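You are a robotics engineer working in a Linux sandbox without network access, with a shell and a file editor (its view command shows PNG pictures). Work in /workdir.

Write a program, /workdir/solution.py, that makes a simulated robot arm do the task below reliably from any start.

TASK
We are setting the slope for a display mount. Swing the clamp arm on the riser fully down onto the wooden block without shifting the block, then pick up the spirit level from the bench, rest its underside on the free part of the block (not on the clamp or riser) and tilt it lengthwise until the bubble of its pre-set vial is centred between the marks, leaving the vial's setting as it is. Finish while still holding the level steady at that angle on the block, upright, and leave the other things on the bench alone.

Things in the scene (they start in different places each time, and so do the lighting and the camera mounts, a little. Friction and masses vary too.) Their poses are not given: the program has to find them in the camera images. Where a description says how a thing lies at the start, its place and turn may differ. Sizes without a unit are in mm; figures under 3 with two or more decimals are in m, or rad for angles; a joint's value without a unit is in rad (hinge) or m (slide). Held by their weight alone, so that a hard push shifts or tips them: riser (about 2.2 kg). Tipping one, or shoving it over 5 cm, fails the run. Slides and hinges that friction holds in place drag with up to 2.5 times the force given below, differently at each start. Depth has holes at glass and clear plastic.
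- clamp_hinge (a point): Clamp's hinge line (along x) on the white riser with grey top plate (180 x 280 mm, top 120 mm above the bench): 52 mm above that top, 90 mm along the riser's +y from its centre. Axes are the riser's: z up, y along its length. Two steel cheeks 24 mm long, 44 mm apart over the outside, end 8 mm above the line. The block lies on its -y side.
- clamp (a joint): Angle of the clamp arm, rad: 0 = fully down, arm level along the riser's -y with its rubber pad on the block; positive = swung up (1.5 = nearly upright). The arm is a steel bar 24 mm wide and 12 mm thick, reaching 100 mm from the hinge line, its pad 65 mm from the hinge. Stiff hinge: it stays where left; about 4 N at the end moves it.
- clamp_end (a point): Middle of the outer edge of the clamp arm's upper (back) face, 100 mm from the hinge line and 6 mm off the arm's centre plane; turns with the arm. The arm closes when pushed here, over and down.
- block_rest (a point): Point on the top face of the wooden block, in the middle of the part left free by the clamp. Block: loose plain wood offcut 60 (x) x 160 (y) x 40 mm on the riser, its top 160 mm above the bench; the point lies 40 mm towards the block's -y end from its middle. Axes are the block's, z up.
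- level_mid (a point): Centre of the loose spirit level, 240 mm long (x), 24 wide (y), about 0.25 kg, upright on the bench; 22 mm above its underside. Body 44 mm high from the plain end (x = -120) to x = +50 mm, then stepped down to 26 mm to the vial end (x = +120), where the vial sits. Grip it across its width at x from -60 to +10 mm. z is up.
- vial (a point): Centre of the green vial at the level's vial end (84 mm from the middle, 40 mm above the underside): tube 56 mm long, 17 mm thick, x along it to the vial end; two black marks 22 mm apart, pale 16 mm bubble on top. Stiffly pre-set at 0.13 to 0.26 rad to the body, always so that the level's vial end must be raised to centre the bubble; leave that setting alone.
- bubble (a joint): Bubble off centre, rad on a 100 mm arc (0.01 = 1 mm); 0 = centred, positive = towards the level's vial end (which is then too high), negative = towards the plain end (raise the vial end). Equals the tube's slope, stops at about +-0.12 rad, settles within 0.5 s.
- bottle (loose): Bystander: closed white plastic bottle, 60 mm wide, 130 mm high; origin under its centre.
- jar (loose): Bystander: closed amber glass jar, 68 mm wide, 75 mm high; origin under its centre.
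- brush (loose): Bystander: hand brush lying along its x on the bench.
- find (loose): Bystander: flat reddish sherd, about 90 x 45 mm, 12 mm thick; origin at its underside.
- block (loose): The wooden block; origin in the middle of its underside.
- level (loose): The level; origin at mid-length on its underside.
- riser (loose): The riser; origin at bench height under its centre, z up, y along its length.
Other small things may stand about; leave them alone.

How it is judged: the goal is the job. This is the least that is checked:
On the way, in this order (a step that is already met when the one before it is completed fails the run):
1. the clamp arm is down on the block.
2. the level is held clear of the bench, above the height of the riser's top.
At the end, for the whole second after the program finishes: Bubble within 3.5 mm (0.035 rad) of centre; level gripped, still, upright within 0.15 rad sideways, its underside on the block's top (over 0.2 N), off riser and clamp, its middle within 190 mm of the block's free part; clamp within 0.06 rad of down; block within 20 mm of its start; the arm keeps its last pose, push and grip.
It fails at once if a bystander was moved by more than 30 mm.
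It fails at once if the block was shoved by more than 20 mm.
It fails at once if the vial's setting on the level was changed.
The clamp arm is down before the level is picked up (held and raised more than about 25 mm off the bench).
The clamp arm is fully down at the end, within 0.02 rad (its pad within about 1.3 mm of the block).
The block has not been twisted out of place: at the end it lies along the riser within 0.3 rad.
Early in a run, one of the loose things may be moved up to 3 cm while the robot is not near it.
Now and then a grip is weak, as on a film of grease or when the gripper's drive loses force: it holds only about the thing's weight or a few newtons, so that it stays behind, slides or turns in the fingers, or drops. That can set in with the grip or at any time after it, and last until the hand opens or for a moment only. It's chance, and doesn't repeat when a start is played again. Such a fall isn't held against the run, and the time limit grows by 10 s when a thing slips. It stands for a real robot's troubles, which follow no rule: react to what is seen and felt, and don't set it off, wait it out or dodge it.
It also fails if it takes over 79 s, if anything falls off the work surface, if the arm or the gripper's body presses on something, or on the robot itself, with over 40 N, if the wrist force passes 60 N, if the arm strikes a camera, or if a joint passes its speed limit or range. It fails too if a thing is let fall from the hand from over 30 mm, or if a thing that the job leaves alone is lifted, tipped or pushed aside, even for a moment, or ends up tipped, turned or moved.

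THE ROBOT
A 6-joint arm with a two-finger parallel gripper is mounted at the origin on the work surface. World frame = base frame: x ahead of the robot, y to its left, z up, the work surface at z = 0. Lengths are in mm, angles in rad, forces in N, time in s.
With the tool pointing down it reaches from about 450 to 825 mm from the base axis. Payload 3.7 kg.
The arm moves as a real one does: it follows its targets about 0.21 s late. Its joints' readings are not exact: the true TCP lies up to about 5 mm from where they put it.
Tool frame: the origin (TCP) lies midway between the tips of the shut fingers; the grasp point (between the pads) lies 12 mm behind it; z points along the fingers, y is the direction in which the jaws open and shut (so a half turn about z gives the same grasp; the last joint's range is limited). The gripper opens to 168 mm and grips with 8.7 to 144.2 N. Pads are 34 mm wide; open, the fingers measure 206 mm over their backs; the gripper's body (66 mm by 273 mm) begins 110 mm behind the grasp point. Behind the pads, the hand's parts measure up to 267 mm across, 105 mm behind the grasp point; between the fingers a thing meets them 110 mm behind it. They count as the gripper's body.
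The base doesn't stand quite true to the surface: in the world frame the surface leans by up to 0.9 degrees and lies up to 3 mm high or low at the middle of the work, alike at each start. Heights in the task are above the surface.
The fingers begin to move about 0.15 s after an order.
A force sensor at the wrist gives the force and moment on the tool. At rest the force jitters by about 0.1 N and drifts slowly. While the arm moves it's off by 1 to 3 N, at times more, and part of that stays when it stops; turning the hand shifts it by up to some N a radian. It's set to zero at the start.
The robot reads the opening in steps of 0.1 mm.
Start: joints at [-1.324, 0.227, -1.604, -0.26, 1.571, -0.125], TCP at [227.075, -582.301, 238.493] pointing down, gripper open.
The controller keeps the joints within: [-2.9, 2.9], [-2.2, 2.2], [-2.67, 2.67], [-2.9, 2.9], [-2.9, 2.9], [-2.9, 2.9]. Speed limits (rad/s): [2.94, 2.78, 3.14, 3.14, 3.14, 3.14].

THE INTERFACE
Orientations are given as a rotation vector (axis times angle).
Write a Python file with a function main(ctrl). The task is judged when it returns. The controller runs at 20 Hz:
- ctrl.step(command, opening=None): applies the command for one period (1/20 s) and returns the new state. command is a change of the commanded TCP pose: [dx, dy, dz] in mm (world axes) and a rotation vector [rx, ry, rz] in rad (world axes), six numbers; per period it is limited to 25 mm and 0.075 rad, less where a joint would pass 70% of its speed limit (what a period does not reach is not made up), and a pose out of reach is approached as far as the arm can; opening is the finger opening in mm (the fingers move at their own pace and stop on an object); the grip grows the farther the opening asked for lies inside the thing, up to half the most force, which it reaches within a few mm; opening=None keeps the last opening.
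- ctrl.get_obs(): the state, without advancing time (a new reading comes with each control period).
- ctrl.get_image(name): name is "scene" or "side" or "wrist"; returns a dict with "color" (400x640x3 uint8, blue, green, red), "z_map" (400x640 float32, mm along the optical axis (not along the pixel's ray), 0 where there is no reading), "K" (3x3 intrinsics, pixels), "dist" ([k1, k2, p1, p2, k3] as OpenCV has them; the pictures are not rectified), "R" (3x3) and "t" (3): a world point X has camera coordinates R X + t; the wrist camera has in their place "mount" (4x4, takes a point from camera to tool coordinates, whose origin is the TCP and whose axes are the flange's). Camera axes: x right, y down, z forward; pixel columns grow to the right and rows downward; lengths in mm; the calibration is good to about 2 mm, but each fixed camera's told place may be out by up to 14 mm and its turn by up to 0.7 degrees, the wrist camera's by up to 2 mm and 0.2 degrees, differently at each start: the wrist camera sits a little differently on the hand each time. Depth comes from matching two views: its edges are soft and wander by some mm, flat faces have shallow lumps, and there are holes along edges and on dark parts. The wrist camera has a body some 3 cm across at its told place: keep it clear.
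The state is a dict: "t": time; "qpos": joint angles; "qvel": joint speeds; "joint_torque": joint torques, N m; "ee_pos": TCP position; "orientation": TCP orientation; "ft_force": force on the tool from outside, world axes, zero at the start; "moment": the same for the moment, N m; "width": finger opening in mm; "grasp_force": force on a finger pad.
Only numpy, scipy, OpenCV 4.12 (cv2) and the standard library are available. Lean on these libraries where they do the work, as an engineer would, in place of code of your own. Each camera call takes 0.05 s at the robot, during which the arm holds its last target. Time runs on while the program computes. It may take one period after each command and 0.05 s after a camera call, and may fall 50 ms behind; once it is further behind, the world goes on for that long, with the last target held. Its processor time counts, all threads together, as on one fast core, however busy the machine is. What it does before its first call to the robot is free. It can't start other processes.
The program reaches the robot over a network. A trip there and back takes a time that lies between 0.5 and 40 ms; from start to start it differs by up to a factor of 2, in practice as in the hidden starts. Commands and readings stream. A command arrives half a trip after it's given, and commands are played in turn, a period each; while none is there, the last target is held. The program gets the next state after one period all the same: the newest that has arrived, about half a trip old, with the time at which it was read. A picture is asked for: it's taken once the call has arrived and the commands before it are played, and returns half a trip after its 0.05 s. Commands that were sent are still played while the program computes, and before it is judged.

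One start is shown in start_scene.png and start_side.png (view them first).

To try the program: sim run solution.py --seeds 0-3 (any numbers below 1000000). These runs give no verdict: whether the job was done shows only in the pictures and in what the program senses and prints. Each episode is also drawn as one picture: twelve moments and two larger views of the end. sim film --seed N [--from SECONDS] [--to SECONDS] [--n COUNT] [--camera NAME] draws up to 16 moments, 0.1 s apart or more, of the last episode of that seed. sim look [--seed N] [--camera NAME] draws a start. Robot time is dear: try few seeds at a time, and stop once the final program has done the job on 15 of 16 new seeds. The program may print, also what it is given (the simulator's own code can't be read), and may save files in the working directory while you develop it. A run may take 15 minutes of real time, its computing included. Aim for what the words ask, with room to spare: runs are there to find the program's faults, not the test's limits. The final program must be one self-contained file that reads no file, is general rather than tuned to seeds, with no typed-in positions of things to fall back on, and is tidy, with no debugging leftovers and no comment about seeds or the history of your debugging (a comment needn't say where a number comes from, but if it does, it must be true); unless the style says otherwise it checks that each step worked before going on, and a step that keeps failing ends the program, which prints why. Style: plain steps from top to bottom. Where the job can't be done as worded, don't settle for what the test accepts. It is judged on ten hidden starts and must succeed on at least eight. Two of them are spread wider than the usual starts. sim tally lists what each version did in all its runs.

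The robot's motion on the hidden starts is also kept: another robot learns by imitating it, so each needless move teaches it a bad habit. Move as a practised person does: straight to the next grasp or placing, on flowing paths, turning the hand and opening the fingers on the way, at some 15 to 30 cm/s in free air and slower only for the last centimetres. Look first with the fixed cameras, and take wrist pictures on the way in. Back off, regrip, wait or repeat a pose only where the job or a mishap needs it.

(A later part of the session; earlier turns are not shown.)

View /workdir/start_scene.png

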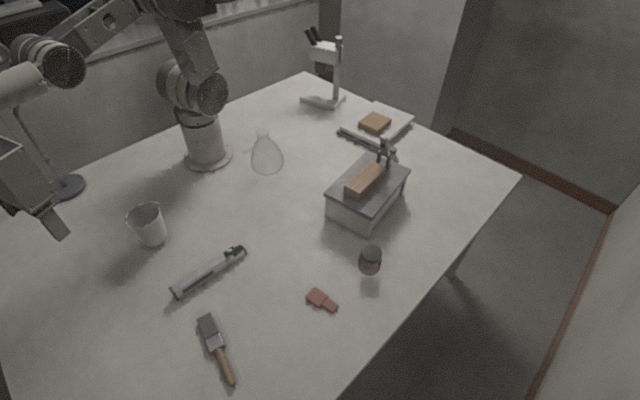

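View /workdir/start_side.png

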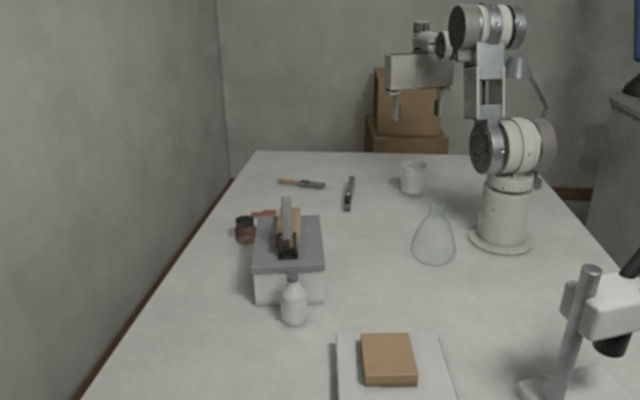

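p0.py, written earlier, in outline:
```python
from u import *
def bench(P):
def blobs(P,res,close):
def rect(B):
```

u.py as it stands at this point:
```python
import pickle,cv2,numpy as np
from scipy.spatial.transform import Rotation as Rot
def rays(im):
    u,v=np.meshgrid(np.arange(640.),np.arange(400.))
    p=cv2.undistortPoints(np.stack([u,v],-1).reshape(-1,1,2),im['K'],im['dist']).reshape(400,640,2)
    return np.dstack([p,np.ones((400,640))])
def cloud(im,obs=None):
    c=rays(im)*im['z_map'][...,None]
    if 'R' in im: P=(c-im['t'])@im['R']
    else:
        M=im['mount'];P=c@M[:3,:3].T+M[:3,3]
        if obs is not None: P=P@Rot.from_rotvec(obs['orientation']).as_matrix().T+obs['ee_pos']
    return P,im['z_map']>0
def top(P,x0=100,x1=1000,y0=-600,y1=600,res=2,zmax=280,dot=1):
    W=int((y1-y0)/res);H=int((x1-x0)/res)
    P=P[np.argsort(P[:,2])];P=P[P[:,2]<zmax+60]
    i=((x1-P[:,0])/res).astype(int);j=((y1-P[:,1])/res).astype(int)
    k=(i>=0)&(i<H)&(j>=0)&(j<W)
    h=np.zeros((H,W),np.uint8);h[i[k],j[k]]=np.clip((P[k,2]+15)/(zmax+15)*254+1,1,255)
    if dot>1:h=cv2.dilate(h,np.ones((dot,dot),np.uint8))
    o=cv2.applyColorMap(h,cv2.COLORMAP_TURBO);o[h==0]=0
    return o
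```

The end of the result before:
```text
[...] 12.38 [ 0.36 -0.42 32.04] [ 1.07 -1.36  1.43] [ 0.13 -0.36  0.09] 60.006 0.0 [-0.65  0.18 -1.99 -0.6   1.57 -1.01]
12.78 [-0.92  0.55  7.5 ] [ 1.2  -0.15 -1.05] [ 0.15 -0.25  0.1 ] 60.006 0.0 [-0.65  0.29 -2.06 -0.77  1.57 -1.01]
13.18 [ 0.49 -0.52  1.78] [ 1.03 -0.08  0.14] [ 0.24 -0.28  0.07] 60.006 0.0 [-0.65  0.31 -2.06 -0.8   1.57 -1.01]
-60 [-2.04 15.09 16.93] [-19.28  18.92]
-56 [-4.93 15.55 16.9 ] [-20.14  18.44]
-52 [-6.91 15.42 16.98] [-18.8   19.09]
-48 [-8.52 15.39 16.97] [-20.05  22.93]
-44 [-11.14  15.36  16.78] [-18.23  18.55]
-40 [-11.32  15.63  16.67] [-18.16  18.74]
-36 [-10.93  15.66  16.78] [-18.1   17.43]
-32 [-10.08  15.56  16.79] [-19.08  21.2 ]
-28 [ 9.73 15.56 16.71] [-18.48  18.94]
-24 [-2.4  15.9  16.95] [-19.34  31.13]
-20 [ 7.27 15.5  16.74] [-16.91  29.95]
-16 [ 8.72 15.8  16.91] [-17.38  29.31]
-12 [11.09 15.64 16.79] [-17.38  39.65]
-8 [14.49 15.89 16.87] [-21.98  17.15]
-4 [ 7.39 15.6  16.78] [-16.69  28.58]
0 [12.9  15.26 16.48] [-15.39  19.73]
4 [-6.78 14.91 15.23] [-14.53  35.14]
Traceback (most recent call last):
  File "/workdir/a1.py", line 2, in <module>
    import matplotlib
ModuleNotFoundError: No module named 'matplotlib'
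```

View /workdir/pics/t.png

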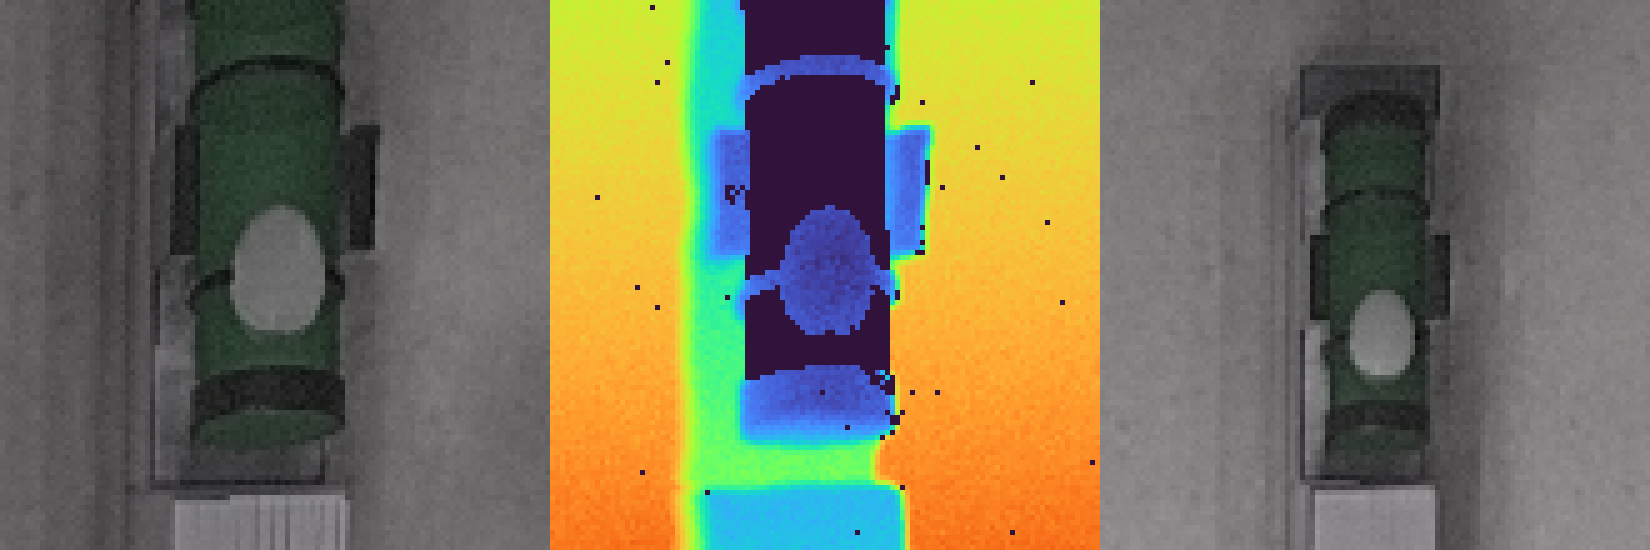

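```bash
cd /workdir; rm a1.py; python3 - <<'E'
from p0 import *
T=[]
for s in range(12):
    d=pickle.load(open(f'data/s{s}.pkl','rb'));im=d['scene']
    c,e,ang,lc,le=coarse([im,d['side']])
    uv=cv2.projectPoints(np.array([[*lc,30.]]),cv2.Rodrigues(im['R'])[0],im['t'],im['K'],im['dist'])[0].ravel().astype(int)
    sl=np.s_[uv[1]-50:uv[1]+50,uv[0]-50:uv[0]+50]
    C=im['color'].astype(np.float32);C=C/np.median(C[sl].reshape(-1,3),0)
    g=(C[...,1]-np.maximum(C[...,0],C[...,2]))/(C[...,1]+.05)
    G=np.dstack([np.clip(g*800,0,255)]*3).astype(np.uint8);G[im['z_map']==0,2]=255
    T.append(np.hstack([im['color'][sl],G[sl]]))
    print(s,im['K'][0,0],d['wrist']['K'][[0,0,1],[0,2,2]],d['wrist']['mount'][:3,3].round(1),np.degrees(np.arcsin(d['wrist']['mount'][:2,2])).round(1))
cv2.imwrite('pics/t.png',cv2.resize(np.vstack([np.hstack(T[i*3:i*3+3]) for i in range(4)]),None,fx=3,fy=3,interpolation=cv2.INTER_NEAREST))
E
```

View /workdir/pics/t.png

```text
0 328.18494615758965 [406.27784981 318.14648067 195.08227071] [  81.2  -21.  -219.2] [-14.   0.]
1 328.18494615758965 [406.27784981 318.14648067 195.08227071] [  81.2  -21.  -219.2] [-14.   0.]
2 328.18494615758965 [406.27784981 318.14648067 195.08227071] [  81.2  -21.  -219.2] [-14.   0.]
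3 328.18494615758965 [406.27784981 318.14648067 195.08227071] [  81.2  -21.  -219.2] [-14.   0.]
4 328.18494615758965 [406.27784981 318.14648067 195.08227071] [  81.2  -21.  -219.2] [-14.   0.]
5 328.18494615758965 [406.27784981 318.14648067 195.08227071] [  81.2  -21.  -219.2] [-14.   0.]
6 328.18494615758965 [406.27784981 318.14648067 195.08227071] [  81.2  -21.  -219.2] [-14.   0.]
7 328.18494615758965 [406.27784981 318.14648067 195.08227071] [  81.2  -21.  -219.2] [-14.   0.]
8 328.18494615758965 [406.27784981 318.14648067 195.08227071] [  81.2  -21.  -219.2] [-14.   0.]
9 328.18494615758965 [406.27784981 318.14648067 195.08227071] [  81.2  -21.  -219.2] [-14.   0.]
10 328.18494615758965 [406.27784981 318.14648067 195.08227071] [  81.2  -21.  -219.2] [-14.   0.]
11 328.18494615758965 [406.27784981 318.14648067 195.08227071] [  81.2  -21.  -219.2] [-14.   0.]
```

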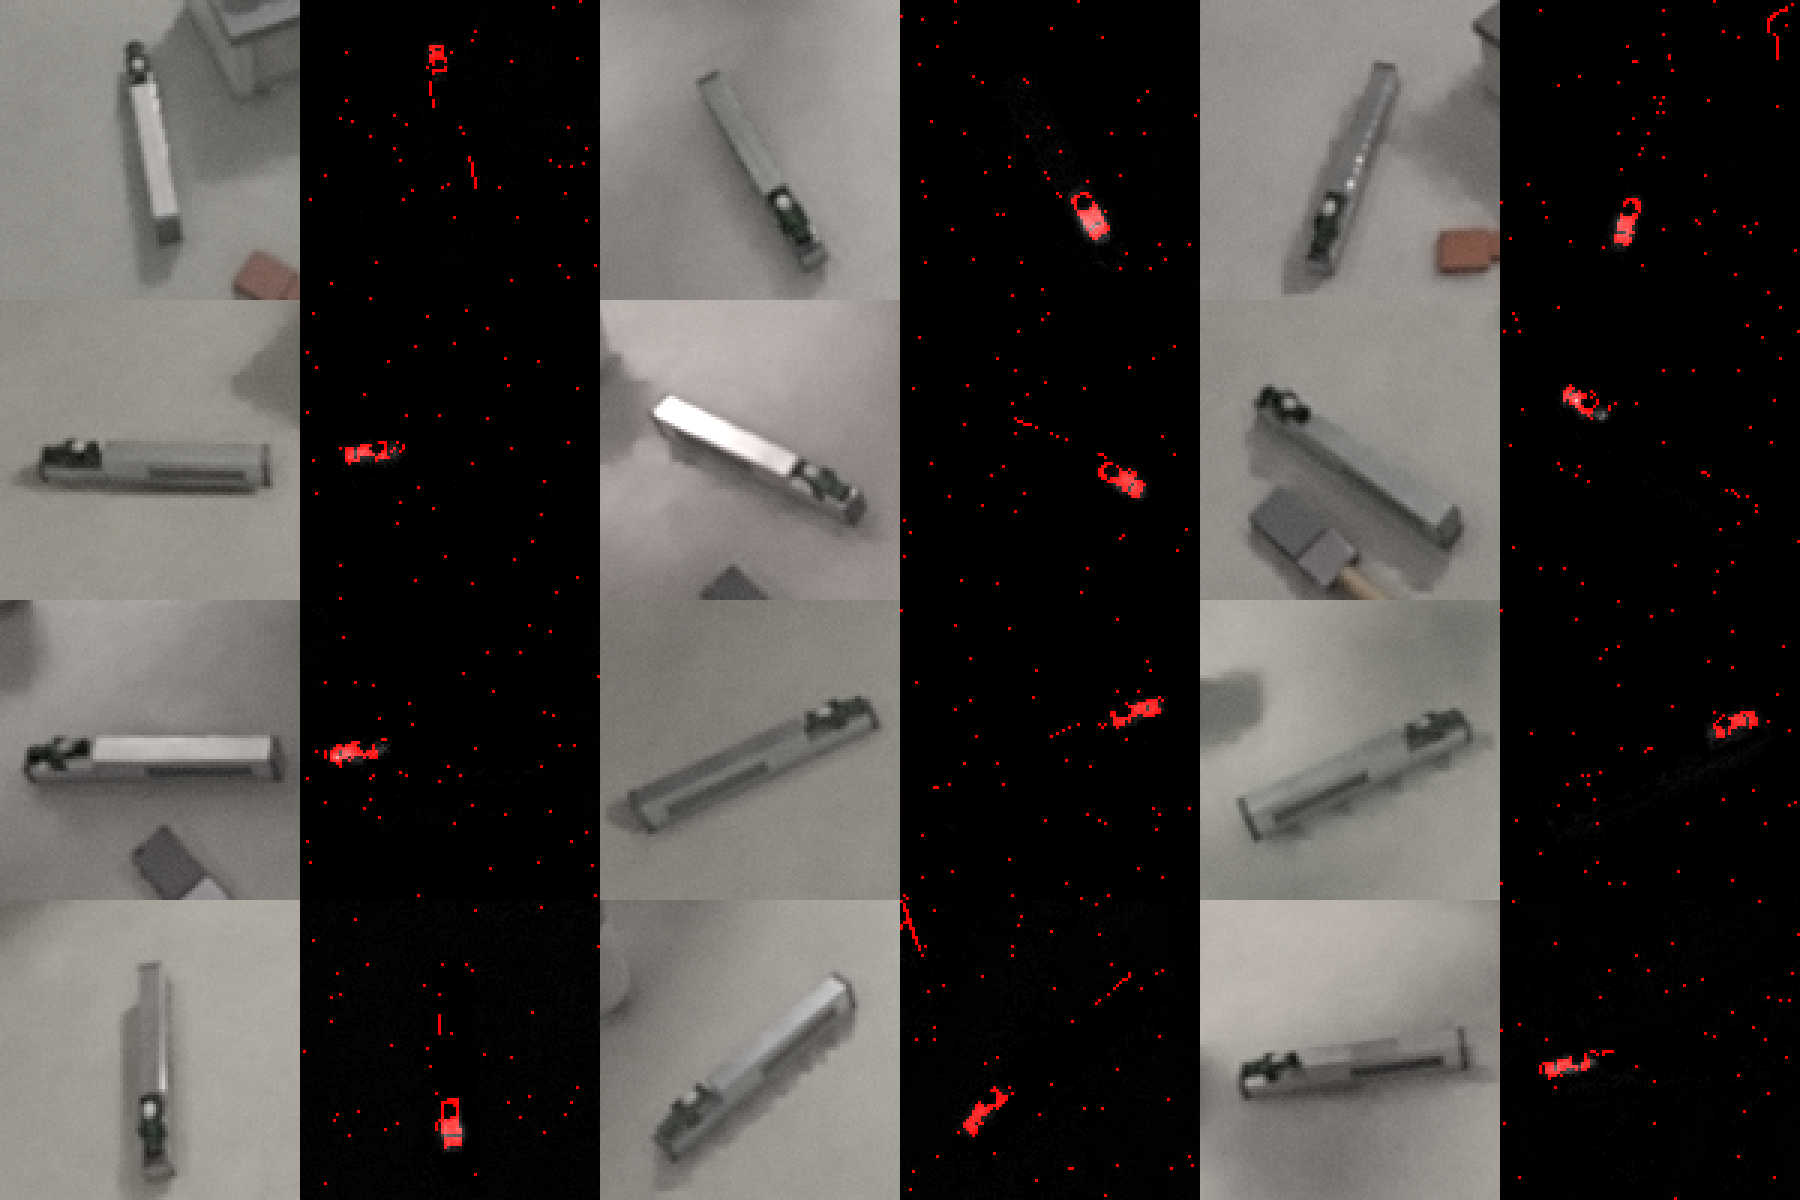

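```bash
cd /workdir; python3 - <<'E'
from u import *
from scipy.optimize import least_squares
log,pics=pickle.load(open('data/ex1.pkl','rb'))
Q=np.array([o['qpos'] for o,_,_ in log]);P=np.array([o['ee_pos'] for o,_,_ in log])
Y=np.array([np.arctan2(*Rot.from_rotvec(o['orientation']).as_matrix()[[1,0],0]) for o,_,_ in log])
print(np.abs(Q[:,0]-Q[:,5]-Y).max())
u=P[:,0]*np.cos(Q[:,0])+P[:,1]*np.sin(Q[:,0]);v=-P[:,0]*np.sin(Q[:,0])+P[:,1]*np.cos(Q[:,0]);print(v.mean(),v.std())
print((Q[:,1]-Q[:,2]+Q[:,3]).std(),(Q[:,1]-Q[:,2]+Q[:,3]).mean())
def f(x):
    a=Q[:,1];b=Q[:,1]-Q[:,2]+x[4]
    return np.r_[x[0]*np.sin(a)+x[1]*np.sin(b)+x[2]-u,x[0]*np.cos(a)+x[1]*np.cos(b)+x[3]-P[:,2]]
r=least_squares(f,[400,400,0,0,0]);print(r.x,np.abs(r.fun).max())
x=r.x
for z in (10,100,200,260,340,400):print(z,np.hypot(np.sqrt((x[0]+x[1])**2-(z-x[3])**2)+x[2],78))
E
```

```text
6.218131192836651e-06
77.97562555222308 0.1931281830333933
0.0013549307623424288 1.569685430295484
[ 3.33807534e+02  3.26229062e+02  2.30224420e+02 -2.27372599e+00
  1.43817270e-03] 1.243616229861118
10 893.5577667865823
100 885.7302743250533
200 862.0388365395991
260 839.5460107157011
340 798.3990685826532
400 757.5328891621135
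```

```bash
cd /workdir; cat > solution.py <<'E'
"""Close the clamp, pick up the spirit level, rest it on the block and centre its bubble.

Lengths are in mm, angles in rad, forces in N, moments in N m.
"""
from collections import namedtuple

import cv2
import numpy as np
from scipy.interpolate import BSpline, CubicHermiteSpline
from scipy.spatial.transform import Rotation

PERIOD = 0.05
UP = np.array([0.0, 0.0, 1.0])

# The robot.
SHOULDER_OFFSET = 78.0      # the wrist lies this far to the side of the arm's plane
LAST_JOINT_RANGE = 2.88
TIP_HALF_WIDTH = 16.0       # of the shut fingertips, along the jaws
FAST, SLOW = 270.0, 40.0    # mm/s
ACCELERATION = 600.0        # mm/s^2
TURN_RATE = 1.35            # rad/s

# The things.
RISER_SIZE, RISER_TOP = (280.0, 180.0), 120.0
BLOCK_SIZE, BLOCK_TOP = (160.0, 60.0), 160.0
HINGE_ALONG, HINGE_HEIGHT = 90.0, 172.0
BAR_LENGTH, BAR_HALF_THICKNESS = 100.0, 6.0
LEVEL_HALF_LENGTH, LEVEL_WIDTH, LEVEL_TOP = 120.0, 24.0, 44.0
VIAL_ALONG, VIAL_TOP, MARK_SPACING = 84.0, 47.5, 22.0
VIAL_SETTING = (0.13, 0.26)

# The grip.
GRIP_ALONG, GRIP_HEIGHT = 0.0, 14.0     # the TCP in the level's frame
OPEN, SQUEEZE = 62.0, 12.0

Clamp = namedtuple("Clamp", "hinge back angle")     # back: the riser's +y
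Level = namedtuple("Level", "middle heading")       # middle of the underside
Held = namedtuple("Held", "middle tilt")            # the level in the hand's frame


class Failure(Exception):
    """A step keeps failing; the program ends."""


class Slip(Exception):
    """The level has moved in the fingers or left them."""


def wrap(angle):
    return (angle + np.pi) % (2 * np.pi) - np.pi


def direction(heading):
    return np.array([np.cos(heading), np.sin(heading), 0.0])


def heading_of(vector):
    return np.arctan2(vector[1], vector[0])


def attitude(heading, tilt):
    """Frame with x along the heading, raised by the tilt, and z upward."""
    return Rotation.from_euler("ZY", [heading, -tilt])


FINGERS_DOWN = Rotation.from_euler("x", np.pi)      # tool frame within the hand's frame


def first_joint(point):
    return heading_of(point) - np.arcsin(SHOULDER_OFFSET / np.hypot(*point[:2]))


def reachable_heading(point, heading):
    """The hand's heading over the point that is nearest to the wanted one."""
    base = first_joint(point)
    return base + np.clip(wrap(heading - base), -LAST_JOINT_RANGE, LAST_JOINT_RANGE)


# ---------------------------------------------------------------- moving

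class Hand:
    """Keeps the commanded pose (position, heading, tilt) and moves it along smooth paths."""

    def __init__(self, ctrl):
        self.ctrl = ctrl
        self.state = ctrl.get_obs()
        self.position = self.state["ee_pos"].copy()
        self.angles = np.array([self.state["qpos"][0] - self.state["qpos"][5], 0.0])
        self.velocity, self.rates = np.zeros(3), np.zeros(2)

    def step(self, position=None, angles=None, opening=None):
        position = self.position if position is None else position
        angles = self.angles if angles is None else np.asarray(angles, float)
        shift = position - self.position
        turn = (attitude(*angles) * attitude(*self.angles).inv()).as_rotvec()
        self.velocity, self.rates = shift / PERIOD, (angles - self.angles) / PERIOD
        self.position, self.angles = position, angles
        self.state = self.ctrl.step(np.r_[shift, turn], opening)
        return self.state

    def glide(self, route, angles=None, opening=None, turn_above=-np.inf):
        """Follow a route of (point, speed) with rounded corners, yielding each state.

        The path carries on from the present velocity and ends at the last point at its
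        speed. The hand turns to the angles on the way, once it is above turn_above.
        """
        speed = np.linalg.norm(self.velocity)
        knots = [np.r_[self.position, max(speed, route[0][1])]]
        if speed > 20:
            lead = min(0.15, 0.4 * np.linalg.norm(route[0][0] - self.position) / speed)
            knots.append(np.r_[self.position + lead * self.velocity, knots[0][3]])
        knots += [np.r_[point, limit] for point, limit in route]
        end_speed = knots[-1][3]
        knots[-1][3] = max(end_speed, 0.5 * knots[-2][3])
        degree = min(2, len(knots) - 1)
        spans = np.r_[[0] * degree, np.linspace(0, 1, len(knots) - degree + 1), [1] * degree]
        samples = BSpline(spans, np.array(knots), degree)(np.linspace(0, 1, 200))
        path, limits = samples[:, :3], samples[:, 3]

        chords = np.diff(path, axis=0)
        lengths = np.linalg.norm(chords, axis=1) + 1e-9
        bends = np.linalg.norm(np.diff(chords / lengths[:, None], axis=0), axis=1) / lengths[1:]
        limits[1:-1] = np.minimum(limits[1:-1], np.sqrt(ACCELERATION / (bends + 1e-9)) + 5)
        gain = 2 * ACCELERATION * np.r_[0, np.cumsum(lengths)]
        angles = self.angles if angles is None else np.asarray(angles, float)
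        turn_time = 1.5 * np.linalg.norm(angles - self.angles) / TURN_RATE
        first = np.argmax(path[:, 2] > turn_above)
        for cruise in FAST * 0.95 ** np.arange(70):
            squares = np.minimum(limits, cruise) ** 2
            squares = np.maximum(squares, speed ** 2 - gain)
            squares[0], squares[-1] = speed ** 2, min(squares[-1], end_speed ** 2)
            squares = np.minimum.accumulate(squares - gain) + gain
            squares = np.minimum.accumulate((squares + gain)[::-1])[::-1] - gain
            speeds = np.sqrt(np.maximum(squares, 1e-6))
            times = np.r_[0, np.cumsum(2 * lengths / (speeds[1:] + speeds[:-1]))]
            if times[-1] - times[first] >= turn_time:
                break
        count = int(np.ceil(max(times[-1], turn_time) / PERIOD))
        times *= count * PERIOD / times[-1]
        turn = CubicHermiteSpline([times[first], times[-1]], [self.angles, angles],
                                  [self.rates, np.zeros(2)])
        for time in PERIOD * np.arange(1, count + 1):
            point = np.array([np.interp(time, times, axis) for axis in path.T])
            yield self.step(point, turn(max(time, times[first])), opening)

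    def go(self, route, angles=None, opening=None):
        for _ in self.glide(route, angles, opening):
            pass

    def photo(self):
        """A wrist picture, with the hand's position and frame at the moment it was taken."""
        before = self.state
        image = self.ctrl.get_image("wrist")
        after = self.state = self.ctrl.get_obs()
        share = np.clip(1 - PERIOD / max(after["t"] - before["t"], PERIOD), 0, 1)
        tools = Rotation.from_rotvec([before["orientation"], after["orientation"]])
        image["position"] = (1 - share) * before["ee_pos"] + share * after["ee_pos"]
        image["tool"] = tools.mean([1 - share, share])
        return image


# ---------------------------------------------------------------- seeing

RAYS = {}


def rays_of(image):
    """Each pixel's undistorted ray, scaled to unit depth."""
    key = image["K"].tobytes() + np.asarray(image["dist"]).tobytes()
    if key not in RAYS:
        rows, columns = image["z_map"].shape
        pixels = np.dstack(np.meshgrid(np.arange(columns), np.arange(rows))).astype(np.float32)
        flat = cv2.undistortPoints(pixels.reshape(-1, 1, 2), image["K"], image["dist"])
        RAYS[key] = np.dstack([flat.reshape(rows, columns, 2), np.ones((rows, columns), np.float32)])
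    return RAYS[key]


class View:
    """A depth picture as points (x, y, height above the bench)."""

    def __init__(self, image, bench=None):
        self.image, self.rays = image, rays_of(image)
        if "mount" in image:
            self.axes = image["tool"].as_matrix() @ image["mount"][:3, :3]
            self.eye = image["position"] + image["tool"].apply(image["mount"][:3, 3])
            stride = 2
        else:
            self.axes, self.eye, stride = image["R"].T, -image["R"].T @ image["t"], 1
        depth = image["z_map"][::stride, ::stride]
        seen = depth > 0
        points = (self.rays[::stride, ::stride][seen] * depth[seen, None]) @ self.axes.T + self.eye
        reach = np.hypot(points[:, 0], points[:, 1])
        points = points[(reach > 250) & (reach < 1000) & (points[:, 0] > 100) & (points[:, 2] > -50)]
        self.bench = self.fit_bench(points) if bench is None else bench
        points[:, 2] -= points[:, :2] @ self.bench[:2] + self.bench[2]
        self.points = points

    @staticmethod
    def fit_bench(points):
        low = points[points[:, 2] < 40][::9]
        if len(low) < 100:
            raise Failure("the bench is not in view")
        terms = np.c_[low[:, :2], np.ones(len(low))]
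        plane = np.array([0, 0, np.median(low[:, 2])])
        for tolerance in (12, 5, 2.5):
            near = np.abs(low[:, 2] - terms @ plane) < tolerance
            plane = np.linalg.lstsq(terms[near], low[near, 2], rcond=None)[0]
        return plane

    def world(self, xy, height):
        return np.r_[xy[:2], xy[:2] @ self.bench[:2] + self.bench[2] + height]

    def layer(self, height, tolerance):
        return self.points[np.abs(self.points[:, 2] - height) < tolerance, :2]

    def cast(self, pixels, height):
        """Where the rays of the pixels (a mask or an index) meet the given height."""
        rays = self.rays[pixels] @ self.axes.T
        normal = np.r_[-self.bench[:2], 1]
        depth = (height + self.bench[2] - normal @ self.eye) / (rays @ normal)
        return (self.eye + depth[:, None] * rays)[:, :2]


def along_across(points, origin, heading):
    axis, offsets = direction(heading), points[:, :2] - origin[:2]
    return offsets @ axis[:2], offsets @ [-axis[1], axis[0]]


def find_top(view, height, size, cell):
    """Centre and heading of the flat rectangular top of that size, or None."""
    points = view.layer(height, 5)
    if len(points) < 50:
        return None
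    corner = points.min(0) - 10 * cell
    cells = ((points - corner) / cell).astype(int)
    grid = np.zeros(cells.max(0)[::-1] + 10, np.uint8)
    grid[cells[:, 1], cells[:, 0]] = 1
    grid = cv2.morphologyEx(grid, cv2.MORPH_CLOSE, np.ones((3, 3), np.uint8))
    grid = cv2.morphologyEx(grid, cv2.MORPH_OPEN, np.ones((5, 5), np.uint8))
    best, least = None, 0.13 * sum(size)
    for outline in cv2.findContours(grid, cv2.RETR_EXTERNAL, cv2.CHAIN_APPROX_SIMPLE)[0]:
        centre, sides, degrees = cv2.minAreaRect(outline)
        misfit = np.abs(cell * np.sort(sides)[::-1] - size).sum()
        if misfit < least:
            heading = np.radians(degrees) + (np.pi / 2 if sides[0] < sides[1] else 0)
            best, least = (corner + cell * (np.array(centre) + 0.5), heading), misfit
    return best


def find_clamp(view, cell, second_view=None):
    """The clamp, from the riser's top plate and the bar above it, or None."""
    plate = find_top(view, RISER_TOP, RISER_SIZE, cell)
    if plate is None:
        return None
    centre, heading = plate
    points = view.points if second_view is None else np.vstack([view.points, second_view.points])
    points = points[(points[:, 2] > BLOCK_TOP + 12) & (points[:, 2] < HINGE_HEIGHT + BAR_LENGTH + 8)]
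    along, across = along_across(points, centre, heading)
    bar = (np.abs(across) < 25) & (np.abs(along) < 130)
    if bar.sum() < 20:
        return None
    if np.median(along[bar]) < 0:
        heading, along = heading + np.pi, -along
    ahead, above = HINGE_ALONG - along, points[:, 2] - HINGE_HEIGHT
    end = bar & (np.abs(np.hypot(ahead, above) - 90) < 14)
    if end.sum() < 5:
        return None
    back = direction(heading)
    return Clamp(view.world(centre + HINGE_ALONG * back[:2], HINGE_HEIGHT), back,
                 np.median(np.arctan2(above[end], ahead[end])))


def find_block_rest(view, clamp):
    """The middle of the block's free part, or None."""
    top = find_top(view, BLOCK_TOP, BLOCK_SIZE, 2.0)
    if top is None:
        return None
    axis = direction(top[1])
    rest = top[0] - 40 * np.sign(axis @ clamp.back) * axis[:2]
    near = np.linalg.norm(view.points[:, :2] - rest, axis=1) < 20
    return view.world(rest, np.median(view.points[near, 2]))


def closed_angle(view, clamp):
    """The angle of a nearly closed clamp, from its bar's height over the block."""
    along, across = along_across(view.points, clamp.hinge, heading_of(-clamp.back))
    height = view.points[:, 2]
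    low = (height > BLOCK_TOP - 8) & (height < view.image["position"][2] - 15)
    bar = low & (np.abs(across) < 7) & (np.abs(along - 80) < 12)
    block = low & (np.abs(across) < 12) & (np.abs(along - 125) < 12)
    if bar.sum() < 10 or block.sum() < 10:
        return np.inf
    closed = HINGE_HEIGHT + BAR_HALF_THICKNESS - BLOCK_TOP
    return (np.median(height[bar]) - np.median(height[block]) - closed) / 80


def glass_of(image):
    """Pixels of green glass: greenish patches without depth."""
    holes = cv2.morphologyEx((image["z_map"] == 0).astype(np.uint8), cv2.MORPH_OPEN,
                             np.ones((2, 2), np.uint8))
    grey = np.median(image["color"][::16, ::16].reshape(-1, 3), axis=0) + 1
    blue, green, red = cv2.split(image["color"])
    return (holes > 0) & (image["z_map"] == 0) & (green * grey[2] > red * grey[1])


def find_level(view):
    """The level upright on the bench, from its vial and the top face behind it, or None."""
    glass, top = glass_of(view.image), view.layer(LEVEL_TOP, 5)
    count, labels, stats, _ = cv2.connectedComponentsWithStats(glass.astype(np.uint8))
    pixels = np.nonzero(glass)
    spots, labels = view.cast(pixels, LEVEL_TOP), labels[pixels]
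    headings = np.arange(0, 2 * np.pi, 0.06)
    best, most = None, 10
    for label in 1 + np.argsort(-stats[1:, cv2.CC_STAT_AREA])[:12]:
        seed = spots[labels == label].mean(0)
        vial = spots[np.linalg.norm(spots - seed, axis=1) < 50]
        if len(vial) < 8 or np.ptp(vial, axis=0).max() > 75:
            continue
        offsets = top[np.linalg.norm(top - seed, axis=1) < 215] - vial.mean(0)
        offsets = offsets[::1 + len(offsets) // 1500]
        along = offsets @ [np.cos(headings), np.sin(headings)]
        across = np.abs(offsets @ [-np.sin(headings), np.cos(headings)])
        behind = (along < -35) & (along > -200)
        on_bar = behind & (across < 14)
        beside = behind & (across > 22) & (across < 40)
        covered = sum((on_bar & (along // 10 == piece)).any(0) for piece in range(-20, -3))
        scores = covered * (on_bar.sum(0) - beside.sum(0)) / max(on_bar.sum(0).max(), 1)
        if scores.max() > most:
            best, most = (vial, headings[scores.argmax()]), scores.max()
    if best is None:
        return None
    vial, heading = best
    origin = vial.mean(0)
    for _ in range(3):
        along, across = along_across(top, origin, heading)
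        face = (along < -40) & (along > -195) & (np.abs(across) < 20)
        slope, offset = np.polyfit(along[face], across[face], 1)
        origin = origin + offset * direction(heading + np.pi / 2)[:2]
        heading += np.arctan(slope)
    vial_along = np.percentile(along_across(vial, origin, heading)[0], [3, 97]).mean()
    return Level(view.world(origin + (vial_along - VIAL_ALONG) * direction(heading)[:2], 0), heading)
E
cat > t1.py <<'E'
import pickle,time,numpy as np
from solution import *
np.set_printoptions(precision=2,suppress=True,linewidth=160)
for s in range(12):
    d=pickle.load(open(f'data/s{s}.pkl','rb'))
    for a,b in (('scene','side'),('scene2','side2')):
        t=time.time();v=View(d[a]);w=View(d[b]);t1=time.time();c=find_clamp(v,4.,w);t2=time.time();l=find_level(v);t3=time.time()
        print(s,c and (c.hinge,round(heading_of(c.back),2),round(c.angle,2)),l and (l.middle,round(l.heading,2)),np.array([t1-t,t2-t1,t3-t2]))
    c=find_clamp(w,4.,v);l=find_level(w);print('    side',c and c.hinge,l and (l.middle,round(l.heading,2)))
log,pics=pickle.load(open('data/ex1.pkl','rb'))
for tag,im,a,b,n in pics:
    im['position']=a['ee_pos'];im['tool']=Rotation.from_rotvec(a['orientation'])
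    t=time.time();v=View(im);t1=time.time();c=find_clamp(v,2.);t2=time.time();l=find_level(v);t3=time.time()
    print(tag,c and (c.hinge,round(heading_of(c.back),3),round(c.angle,2),find_block_rest(v,c)),l and (l.middle,round(l.heading,3)),np.array([t1-t,t2-t1,t3-t2])*1000)
E
OMP_NUM_THREADS=1 python3 t1.py
```

```text
0 (array([573.32, 207.06, 190.91]), np.float64(1.19), np.float64(1.13)) None [0.18 0.02 0.01]
0 (array([566.02, 210.63, 191.19]), np.float64(1.23), np.float64(1.12)) None [0.08 0.   0.01]
    side [565.53 224.7  161.65] None
1 (array([651.65, 300.28, 172.08]), np.float64(1.59), np.float64(1.09)) (array([ 466.26, -336.7 ,   -6.88]), np.float64(6.15)) [0.05 0.   0.01]
1 (array([649.78, 299.83, 172.07]), np.float64(1.6), np.float64(1.09)) (array([ 466.26, -336.37,   -6.93]), np.float64(6.15)) [0.04 0.   0.02]
    side [644.75 304.83 169.24] None
2 (array([627.18, 237.18, 175.97]), np.float64(1.64), np.float64(0.96)) None [0.05 0.   0.01]
2 (array([625.96, 237.19, 176.  ]), np.float64(1.64), np.float64(0.95)) None [0.05 0.   0.01]
    side [647.38 245.09 164.12] None
3 (array([586.57, 231.47, 166.27]), np.float64(1.79), np.float64(1.17)) None [0.05 0.   0.01]
3 (array([585.79, 229.92, 166.28]), np.float64(1.81), np.float64(1.21)) (array([ 532.52, -222.11,   -6.67]), np.float64(3.93)) [0.04 0.   0.01]
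    side [587.79 246.31 186.16] None
4 (array([684.61, 149.1 , 179.89]), np.float64(1.19), np.float64(1.28)) None [0.04 0.   0.01]
4 (array([685.24, 148.65, 179.89]), np.float64(1.2), np.float64(1.27)) (array([ 502.51, -280.63,    7.46]), np.float64(0.37)) [0.04 0.   0.02]
    side [696.65 154.91 159.45] None
5 (array([623.08, 244.66, 173.96]), np.float64(1.67), np.float64(0.86)) None [0.05 0.   0.01]
5 (array([622.65, 243.96, 173.96]), np.float64(1.68), np.float64(0.87)) (array([ 632.47, -293.87,    0.98]), np.float64(3.34)) [0.04 0.   0.02]
    side [626.5  259.65 169.69] None
6 (array([653.74, 104.94, 175.73]), np.float64(1.63), np.float64(1.15)) (array([ 573.99, -347.7 ,    0.39]), np.float64(3.96)) [0.04 0.   0.02]
6 (array([652.99, 103.92, 175.74]), np.float64(1.62), np.float64(1.15)) (array([ 575.11, -346.98,    0.35]), np.float64(3.96)) [0.05 0.   0.02]
    side [649.27 121.84 179.12] None
7 (array([562.67, 363.5 , 180.08]), np.float64(1.66), np.float64(1.25)) (array([ 418.72, -331.26,    3.28]), np.float64(1.31)) [0.06 0.   0.02]
7 (array([561.05, 363.21, 180.02]), np.float64(1.67), np.float64(1.24)) None [0.05 0.   0.01]
    side [571.29 370.5  174.23] None
8 (array([405.96, 374.07, 160.74]), np.float64(2.15), np.float64(0.96)) None [0.07 0.   0.  ]
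8 (array([406.97, 375.59, 160.68]), np.float64(2.14), np.float64(0.96)) None [0.04 0.   0.02]
    side [384.01 374.28 184.07] None
9 (array([622.29, 100.9 , 176.57]), np.float64(1.9), np.float64(0.83)) None [0.06 0.   0.01]
9 (array([624.49, 102.41, 176.56]), np.float64(1.89), np.float64(0.82)) (array([ 432.74, -283.45,   -0.5 ]), np.float64(5.76)) [0.04 0.   0.03]
    side [636.4  122.51 150.39] None
10 (array([627.28, 282.39, 177.75]), np.float64(1.71), np.float64(1.04)) (array([ 475.47, -270.36,   -0.42]), np.float64(4.82)) [0.07 0.   0.01]
10 (array([626.94, 283.12, 177.77]), np.float64(1.71), np.float64(1.02)) None [0.04 0.   0.  ]
    side [620.38 291.18 165.51] None
11 (array([505.26, 314.33, 169.27]), np.float64(1.65), np.float64(1.3)) None [0.06 0.   0.01]
11 (array([522.65, 312.78, 169.14]), np.float64(1.57), np.float64(1.38)) None [0.05 0.   0.01]
    side [533.79 330.94 178.98] None
mv (array([696.97, 148.75, 173.37]), np.float64(1.185), np.float64(1.17), array([636.97,  -1.59, 160.71])) (array([ 525.7 , -287.76,   -1.5 ]), np.float64(0.363)) [63.66  1.86 61.77]
mv (array([695.86, 148.82, 173.29]), np.float64(1.187), np.float64(1.21), array([636.25,  -1.01, 499.12])) (array([ 524.61, -287.65,   -1.75]), np.float64(0.361)) [ 6.06  1.63 43.92]
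mv (array([694.59, 147.81, 172.74]), np.float64(1.19), np.float64(1.23), array([635.18,  -2.15, 508.01])) (array([ 521.95, -288.51,   -2.4 ]), np.float64(0.357)) [ 6.25  1.53 53.  ]
mv (array([695.05, 149.51, 173.09]), np.float64(1.19), np.float64(1.25), array([636.69,  -0.58, 499.2 ])) (array([ 522.69, -286.56,   -2.1 ]), np.float64(0.313)) [ 6.86  1.98 39.74]
mv (array([694.97, 149.2 , 172.95]), np.float64(1.19), np.float64(1.26), array([635.05,  -1.24, 160.07])) None [ 7.01  1.6  22.03]
riser (array([695.11, 148.39, 172.95]), np.float64(1.193), np.float64(1.28), array([634.38,  -2.01, 160.07])) None [ 7.29  1.55 11.11]
mv (array([694.06, 149.07, 172.97]), np.float64(1.19), np.float64(1.28), array([634.99,  -0.19, 160.08])) None [7.12 1.73 7.56]
riser2 (array([695.97, 148.93, 173.07]), np.float64(1.18), np.float64(1.28), array([635.  ,  -1.49, 160.19])) None [7.03 1.72 6.12]
mv None (array([ 528.24, -289.69,    0.39]), np.float64(0.359)) [ 7.86  0.65 86.02]
level None (array([ 528.15, -289.94,   -0.65]), np.float64(0.358)) [  6.69   0.65 163.34]
level2 None (array([ 545.11, -283.98,   -0.65]), np.float64(3.506)) [  6.73   0.52 214.06]
```

```bash
cd /workdir; python3 - <<'E'
s=open('solution.py').read()
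a=s.index('def find_top');b=s.index('def find_clamp')
s=s[:a]+'''def flat_tops(view, height, cell, narrowest):
    """Centre, heading and (length, width) of each flat patch at that height."""
    points = view.layer(height, 5)
    if len(points) < 50:
        return
    corner = points.min(0) - 10 * cell
    cells = ((points - corner) / cell).astype(int)
    grid = np.zeros(cells.max(0)[::-1] + 10, np.uint8)
    grid[cells[:, 1], cells[:, 0]] = 1
    grid = cv2.morphologyEx(grid, cv2.MORPH_CLOSE, np.ones((3, 3), np.uint8))
    kernel = np.ones((int(narrowest / cell) | 1,) * 2, np.uint8)
    grid = cv2.morphologyEx(grid, cv2.MORPH_OPEN, kernel)
    for outline in cv2.findContours(grid, cv2.RETR_EXTERNAL, cv2.CHAIN_APPROX_SIMPLE)[0]:
        centre, sides, degrees = cv2.minAreaRect(outline)
        heading = np.radians(degrees) + (np.pi / 2 if sides[0] < sides[1] else 0)
        yield corner + cell * (np.array(centre) + 0.5), heading, cell * np.sort(sides)[::-1]


def find_top(view, height, size):
    """Centre and heading of the rectangular top of that size, or None."""
    best, least = None, 0.1 * sum(size)
    for centre, heading, sides in flat_tops(view, height, view.cell, 18):
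        misfit = np.abs(sides - size).sum()
        if misfit < least:
            best, least = (centre, heading), misfit
    return best


'''+s[b:]
s=s.replace("def find_clamp(view, cell, second_view=None)","def find_clamp(view, second_view=None)").replace("RISER_SIZE, cell)","RISER_SIZE)").replace("BLOCK_SIZE, 2.0)","BLOCK_SIZE)")
s=s.replace("def flat_tops(view, height, cell, narrowest)","def flat_tops(view, height, narrowest)").replace("points = view.layer(height, 5)\n    if len(points) < 50:\n        return\n","points, cell = view.layer(height, 5), view.cell\n    if len(points) < 50:\n        return\n").replace("view.cell, 18)","18)")
s=s.replace("            stride = 2\n","            stride, self.cell = 2, 2.5\n").replace('''self.axes, self.eye, stride = image["R"].T, -image["R"].T @ image["t"], 1''','''self.axes, self.eye = image["R"].T, -image["R"].T @ image["t"]
            stride, self.cell = 1, 4.0''')
s=s.replace('''    near = np.linalg.norm(view.points[:, :2] - rest, axis=1) < 20
    return view.world(rest, np.median(view.points[near, 2]))
''','''    return view.world(rest, BLOCK_TOP)
''')
a=s.index('def glass_of')
s=s[:a]+'''def glass_of(image):
    """Mask of the glass in a picture: patches without depth, less specks and thin lines."""
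    holes = (image["z_map"] == 0).astype(np.uint8)
    return (holes > 0) & (cv2.blur(255 * holes, (3, 3)) > 100)


def find_level(view):
    """The level upright on the bench, from its top face and the vial at its end, or None."""
    glass, top = view.cast(glass_of(view.image), LEVEL_TOP), view.layer(LEVEL_TOP, 5)
    best, most = None, 5
    for origin, heading, (length, width) in flat_tops(view, LEVEL_TOP, 10):
        if not (100 < length < 250 and width < 45):
            continue
        for _ in range(2):
            along, across = along_across(top, origin, heading)
            face = (np.abs(along) < length / 2 - 8) & (np.abs(across) < 22)
            slope, offset = np.polyfit(along[face], across[face], 1)
            origin = origin + offset * direction(heading + np.pi / 2)[:2]
            heading += np.arctan(slope)
        for way in (heading, heading + np.pi):
            along, across = along_across(glass, origin, way)
            vial = along[(np.abs(across) < 13) & (along > length / 2 - 60) & (along < length / 2 + 70)]
            if len(vial) > most:
                most = len(vial)
                vial = vial[np.abs(vial - np.percentile(vial, 50, method="nearest")) < 36]
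                middle = np.percentile(vial, [3, 97]).mean() - VIAL_ALONG
                best = Level(view.world(origin + middle * direction(way)[:2], 0), wrap(way))
    return best
'''
open('solution.py','w').write(s)
E
sed -i 's/find_clamp(v,4.,w)/find_clamp(v,w)/;s/find_clamp(w,4.,v)/find_clamp(w,v)/;s/find_clamp(v,2.)/find_clamp(v)/' t1.py; OMP_NUM_THREADS=1 python3 t1.py | sed 's/np.float64//g;s/array//g'
```

```text
0 (([573.32, 207.06, 190.91]), (1.19), (1.13)) (([ 541.45, -125.96,   14.51]), (2.63)) [0.25 0.01 0.  ]
0 (([566.02, 210.63, 191.19]), (1.23), (1.12)) (([ 541.63, -125.74,   14.55]), (2.62)) [0.07 0.   0.  ]
    side [565.53 224.7  161.65] None
1 (([651.65, 300.28, 172.08]), (1.59), (1.09)) (([ 459.34, -335.94,   -6.82]), (-0.13)) [0.04 0.   0.  ]
1 (([649.78, 299.83, 172.07]), (1.6), (1.09)) (([ 459.36, -335.46,   -6.88]), (-0.13)) [0.04 0.   0.  ]
    side [644.75 304.83 169.24] None
2 (([627.18, 237.18, 175.97]), (1.64), (0.96)) (([ 546.92, -153.66,   -2.41]), (-0.96)) [0.05 0.   0.  ]
2 (([625.96, 237.19, 176.  ]), (1.64), (0.95)) (([ 547.4 , -153.01,   -2.35]), (-0.96)) [0.04 0.   0.  ]
    side [647.38 245.09 164.12] (([ 576.08, -163.7 ,  -12.11]), (-0.98))
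3 (([586.57, 231.47, 166.27]), (1.79), (1.17)) (([ 530.47, -223.83,   -6.59]), (-2.36)) [0.06 0.   0.  ]
3 (([585.79, 229.92, 166.28]), (1.81), (1.21)) (([ 530.65, -224.08,   -6.66]), (-2.36)) [0.04 0.   0.  ]
    side [587.79 246.31 186.16] None
4 (([684.61, 149.1 , 179.89]), (1.19), (1.28)) (([ 499.54, -281.49,    7.52]), (0.37)) [0.08 0.01 0.01]
4 (([685.24, 148.65, 179.89]), (1.2), (1.27)) (([ 499.65, -281.78,    7.49]), (0.37)) [0.07 0.   0.01]
    side [696.65 154.91 159.45] (([ 512.99, -275.43,  -14.49]), (0.4))
5 (([623.08, 244.66, 173.96]), (1.67), (0.86)) (([ 629.88, -294.86,    1.03]), (-2.94)) [0.07 0.   0.  ]
5 (([622.65, 243.96, 173.96]), (1.68), (0.87)) (([ 630.11, -294.23,    1.01]), (-2.95)) [0.04 0.   0.  ]
    side [626.5  259.65 169.69] None
6 (([653.74, 104.94, 175.73]), (1.63), (1.15)) (([ 572.88, -348.88,    0.39]), (-2.33)) [0.04 0.   0.  ]
6 (([652.99, 103.92, 175.74]), (1.62), (1.15)) (([ 575.83, -346.25,    0.35]), (-2.32)) [0.04 0.   0.  ]
    side [649.27 121.84 179.12] None
7 (([562.67, 363.5 , 180.08]), (1.66), (1.25)) (([ 418.58, -331.79,    3.27]), (1.31)) [0.04 0.   0.  ]
7 (([561.05, 363.21, 180.02]), (1.67), (1.24)) (([ 418.72, -331.84,    3.2 ]), (1.31)) [0.04 0.   0.  ]
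    side [571.29 370.5  174.23] None
8 (([405.96, 374.07, 160.74]), (2.15), (0.96)) (([ 514.46, -241.6 ,  -10.31]), (1.38)) [0.04 0.   0.  ]
8 (([406.97, 375.59, 160.68]), (2.14), (0.96)) (([ 514.94, -241.7 ,  -10.29]), (1.38)) [0.04 0.   0.  ]
    side [384.01 374.28 184.07] (([ 491.21, -234.9 ,   10.61]), (1.38))
9 (([622.29, 100.9 , 176.57]), (1.9), (0.83)) (([ 431.37, -282.36,   -0.5 ]), (-0.53)) [0.05 0.   0.  ]
9 (([624.49, 102.41, 176.56]), (1.89), (0.82)) (([ 430.91, -282.5 ,   -0.47]), (-0.52)) [0.04 0.   0.  ]
    side [636.4  122.51 150.39] (([ 451.78, -271.69,  -24.64]), (-0.52))
10 (([627.28, 282.39, 177.75]), (1.71), (1.04)) (([ 475.5 , -269.89,   -0.41]), (-1.46)) [0.05 0.   0.  ]
10 (([626.94, 283.12, 177.77]), (1.71), (1.02)) (([ 474.85, -269.91,   -0.43]), (-1.47)) [0.04 0.   0.  ]
    side [620.38 291.18 165.51] None
11 (([505.26, 314.33, 169.27]), (1.65), (1.3)) (([ 441.38, -193.26,   -3.72]), (-2.13)) [0.04 0.   0.  ]
11 (([522.65, 312.78, 169.14]), (1.57), (1.38)) (([ 440.96, -192.89,   -3.67]), (-2.13)) [0.05 0.   0.  ]
    side [533.79 330.94 178.98] (([ 467.09, -186.34,    3.54]), (-2.1))
mv (([697.69, 148.15, 173.36]), (1.18), (1.17), ([636.55,  -1.52, 160.39])) (([ 526.37, -287.48,   -1.5 ]), (0.364)) [33.82  1.64  3.63]
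mv (([695.95, 148.97, 173.29]), (1.187), (1.21), ([636.09,  -1.76, 160.24])) (([ 525.44, -287.35,   -1.75]), (0.363)) [13.03  1.46  2.78]
mv (([695.02, 147.14, 172.73]), (1.182), (1.23), ([634.25,  -2.54, 159.66])) (([ 522.79, -288.27,   -2.41]), (0.359)) [5.92 1.6  2.69]
mv (([696.94, 148.82, 173.07]), (1.18), (1.25), ([636.04,  -0.93, 159.99])) (([ 523.82, -286.64,   -2.11]), (0.34)) [6.07 1.45 2.61]
mv (([695.29, 149.62, 172.95]), (1.19), (1.26), ([634.16,  -1.44, 159.81])) None [5.77 1.4  1.93]
riser (([695.28, 148.63, 172.95]), (1.195), (1.27), ([634.71,  -1.39, 159.81])) None [6.05 1.37 1.9 ]
mv (([693.76, 149.13, 172.97]), (1.193), (1.28), ([634.59,  -0.92, 159.83])) None [5.85 1.51 1.77]
riser2 (([695.65, 148.32, 173.06]), (1.19), (1.28), ([635.28,  -1.11, 159.91])) None [5.89 1.5  1.63]
mv None (([ 528.7 , -289.52,    0.39]), (0.359)) [5.89 0.52 2.65]
level None (([ 528.86, -289.68,   -0.66]), (0.357)) [6.11 0.47 2.53]
level2 None (([ 527.61, -290.59,   -0.6 ]), (0.361)) [6.04 0.46 2.62]
```

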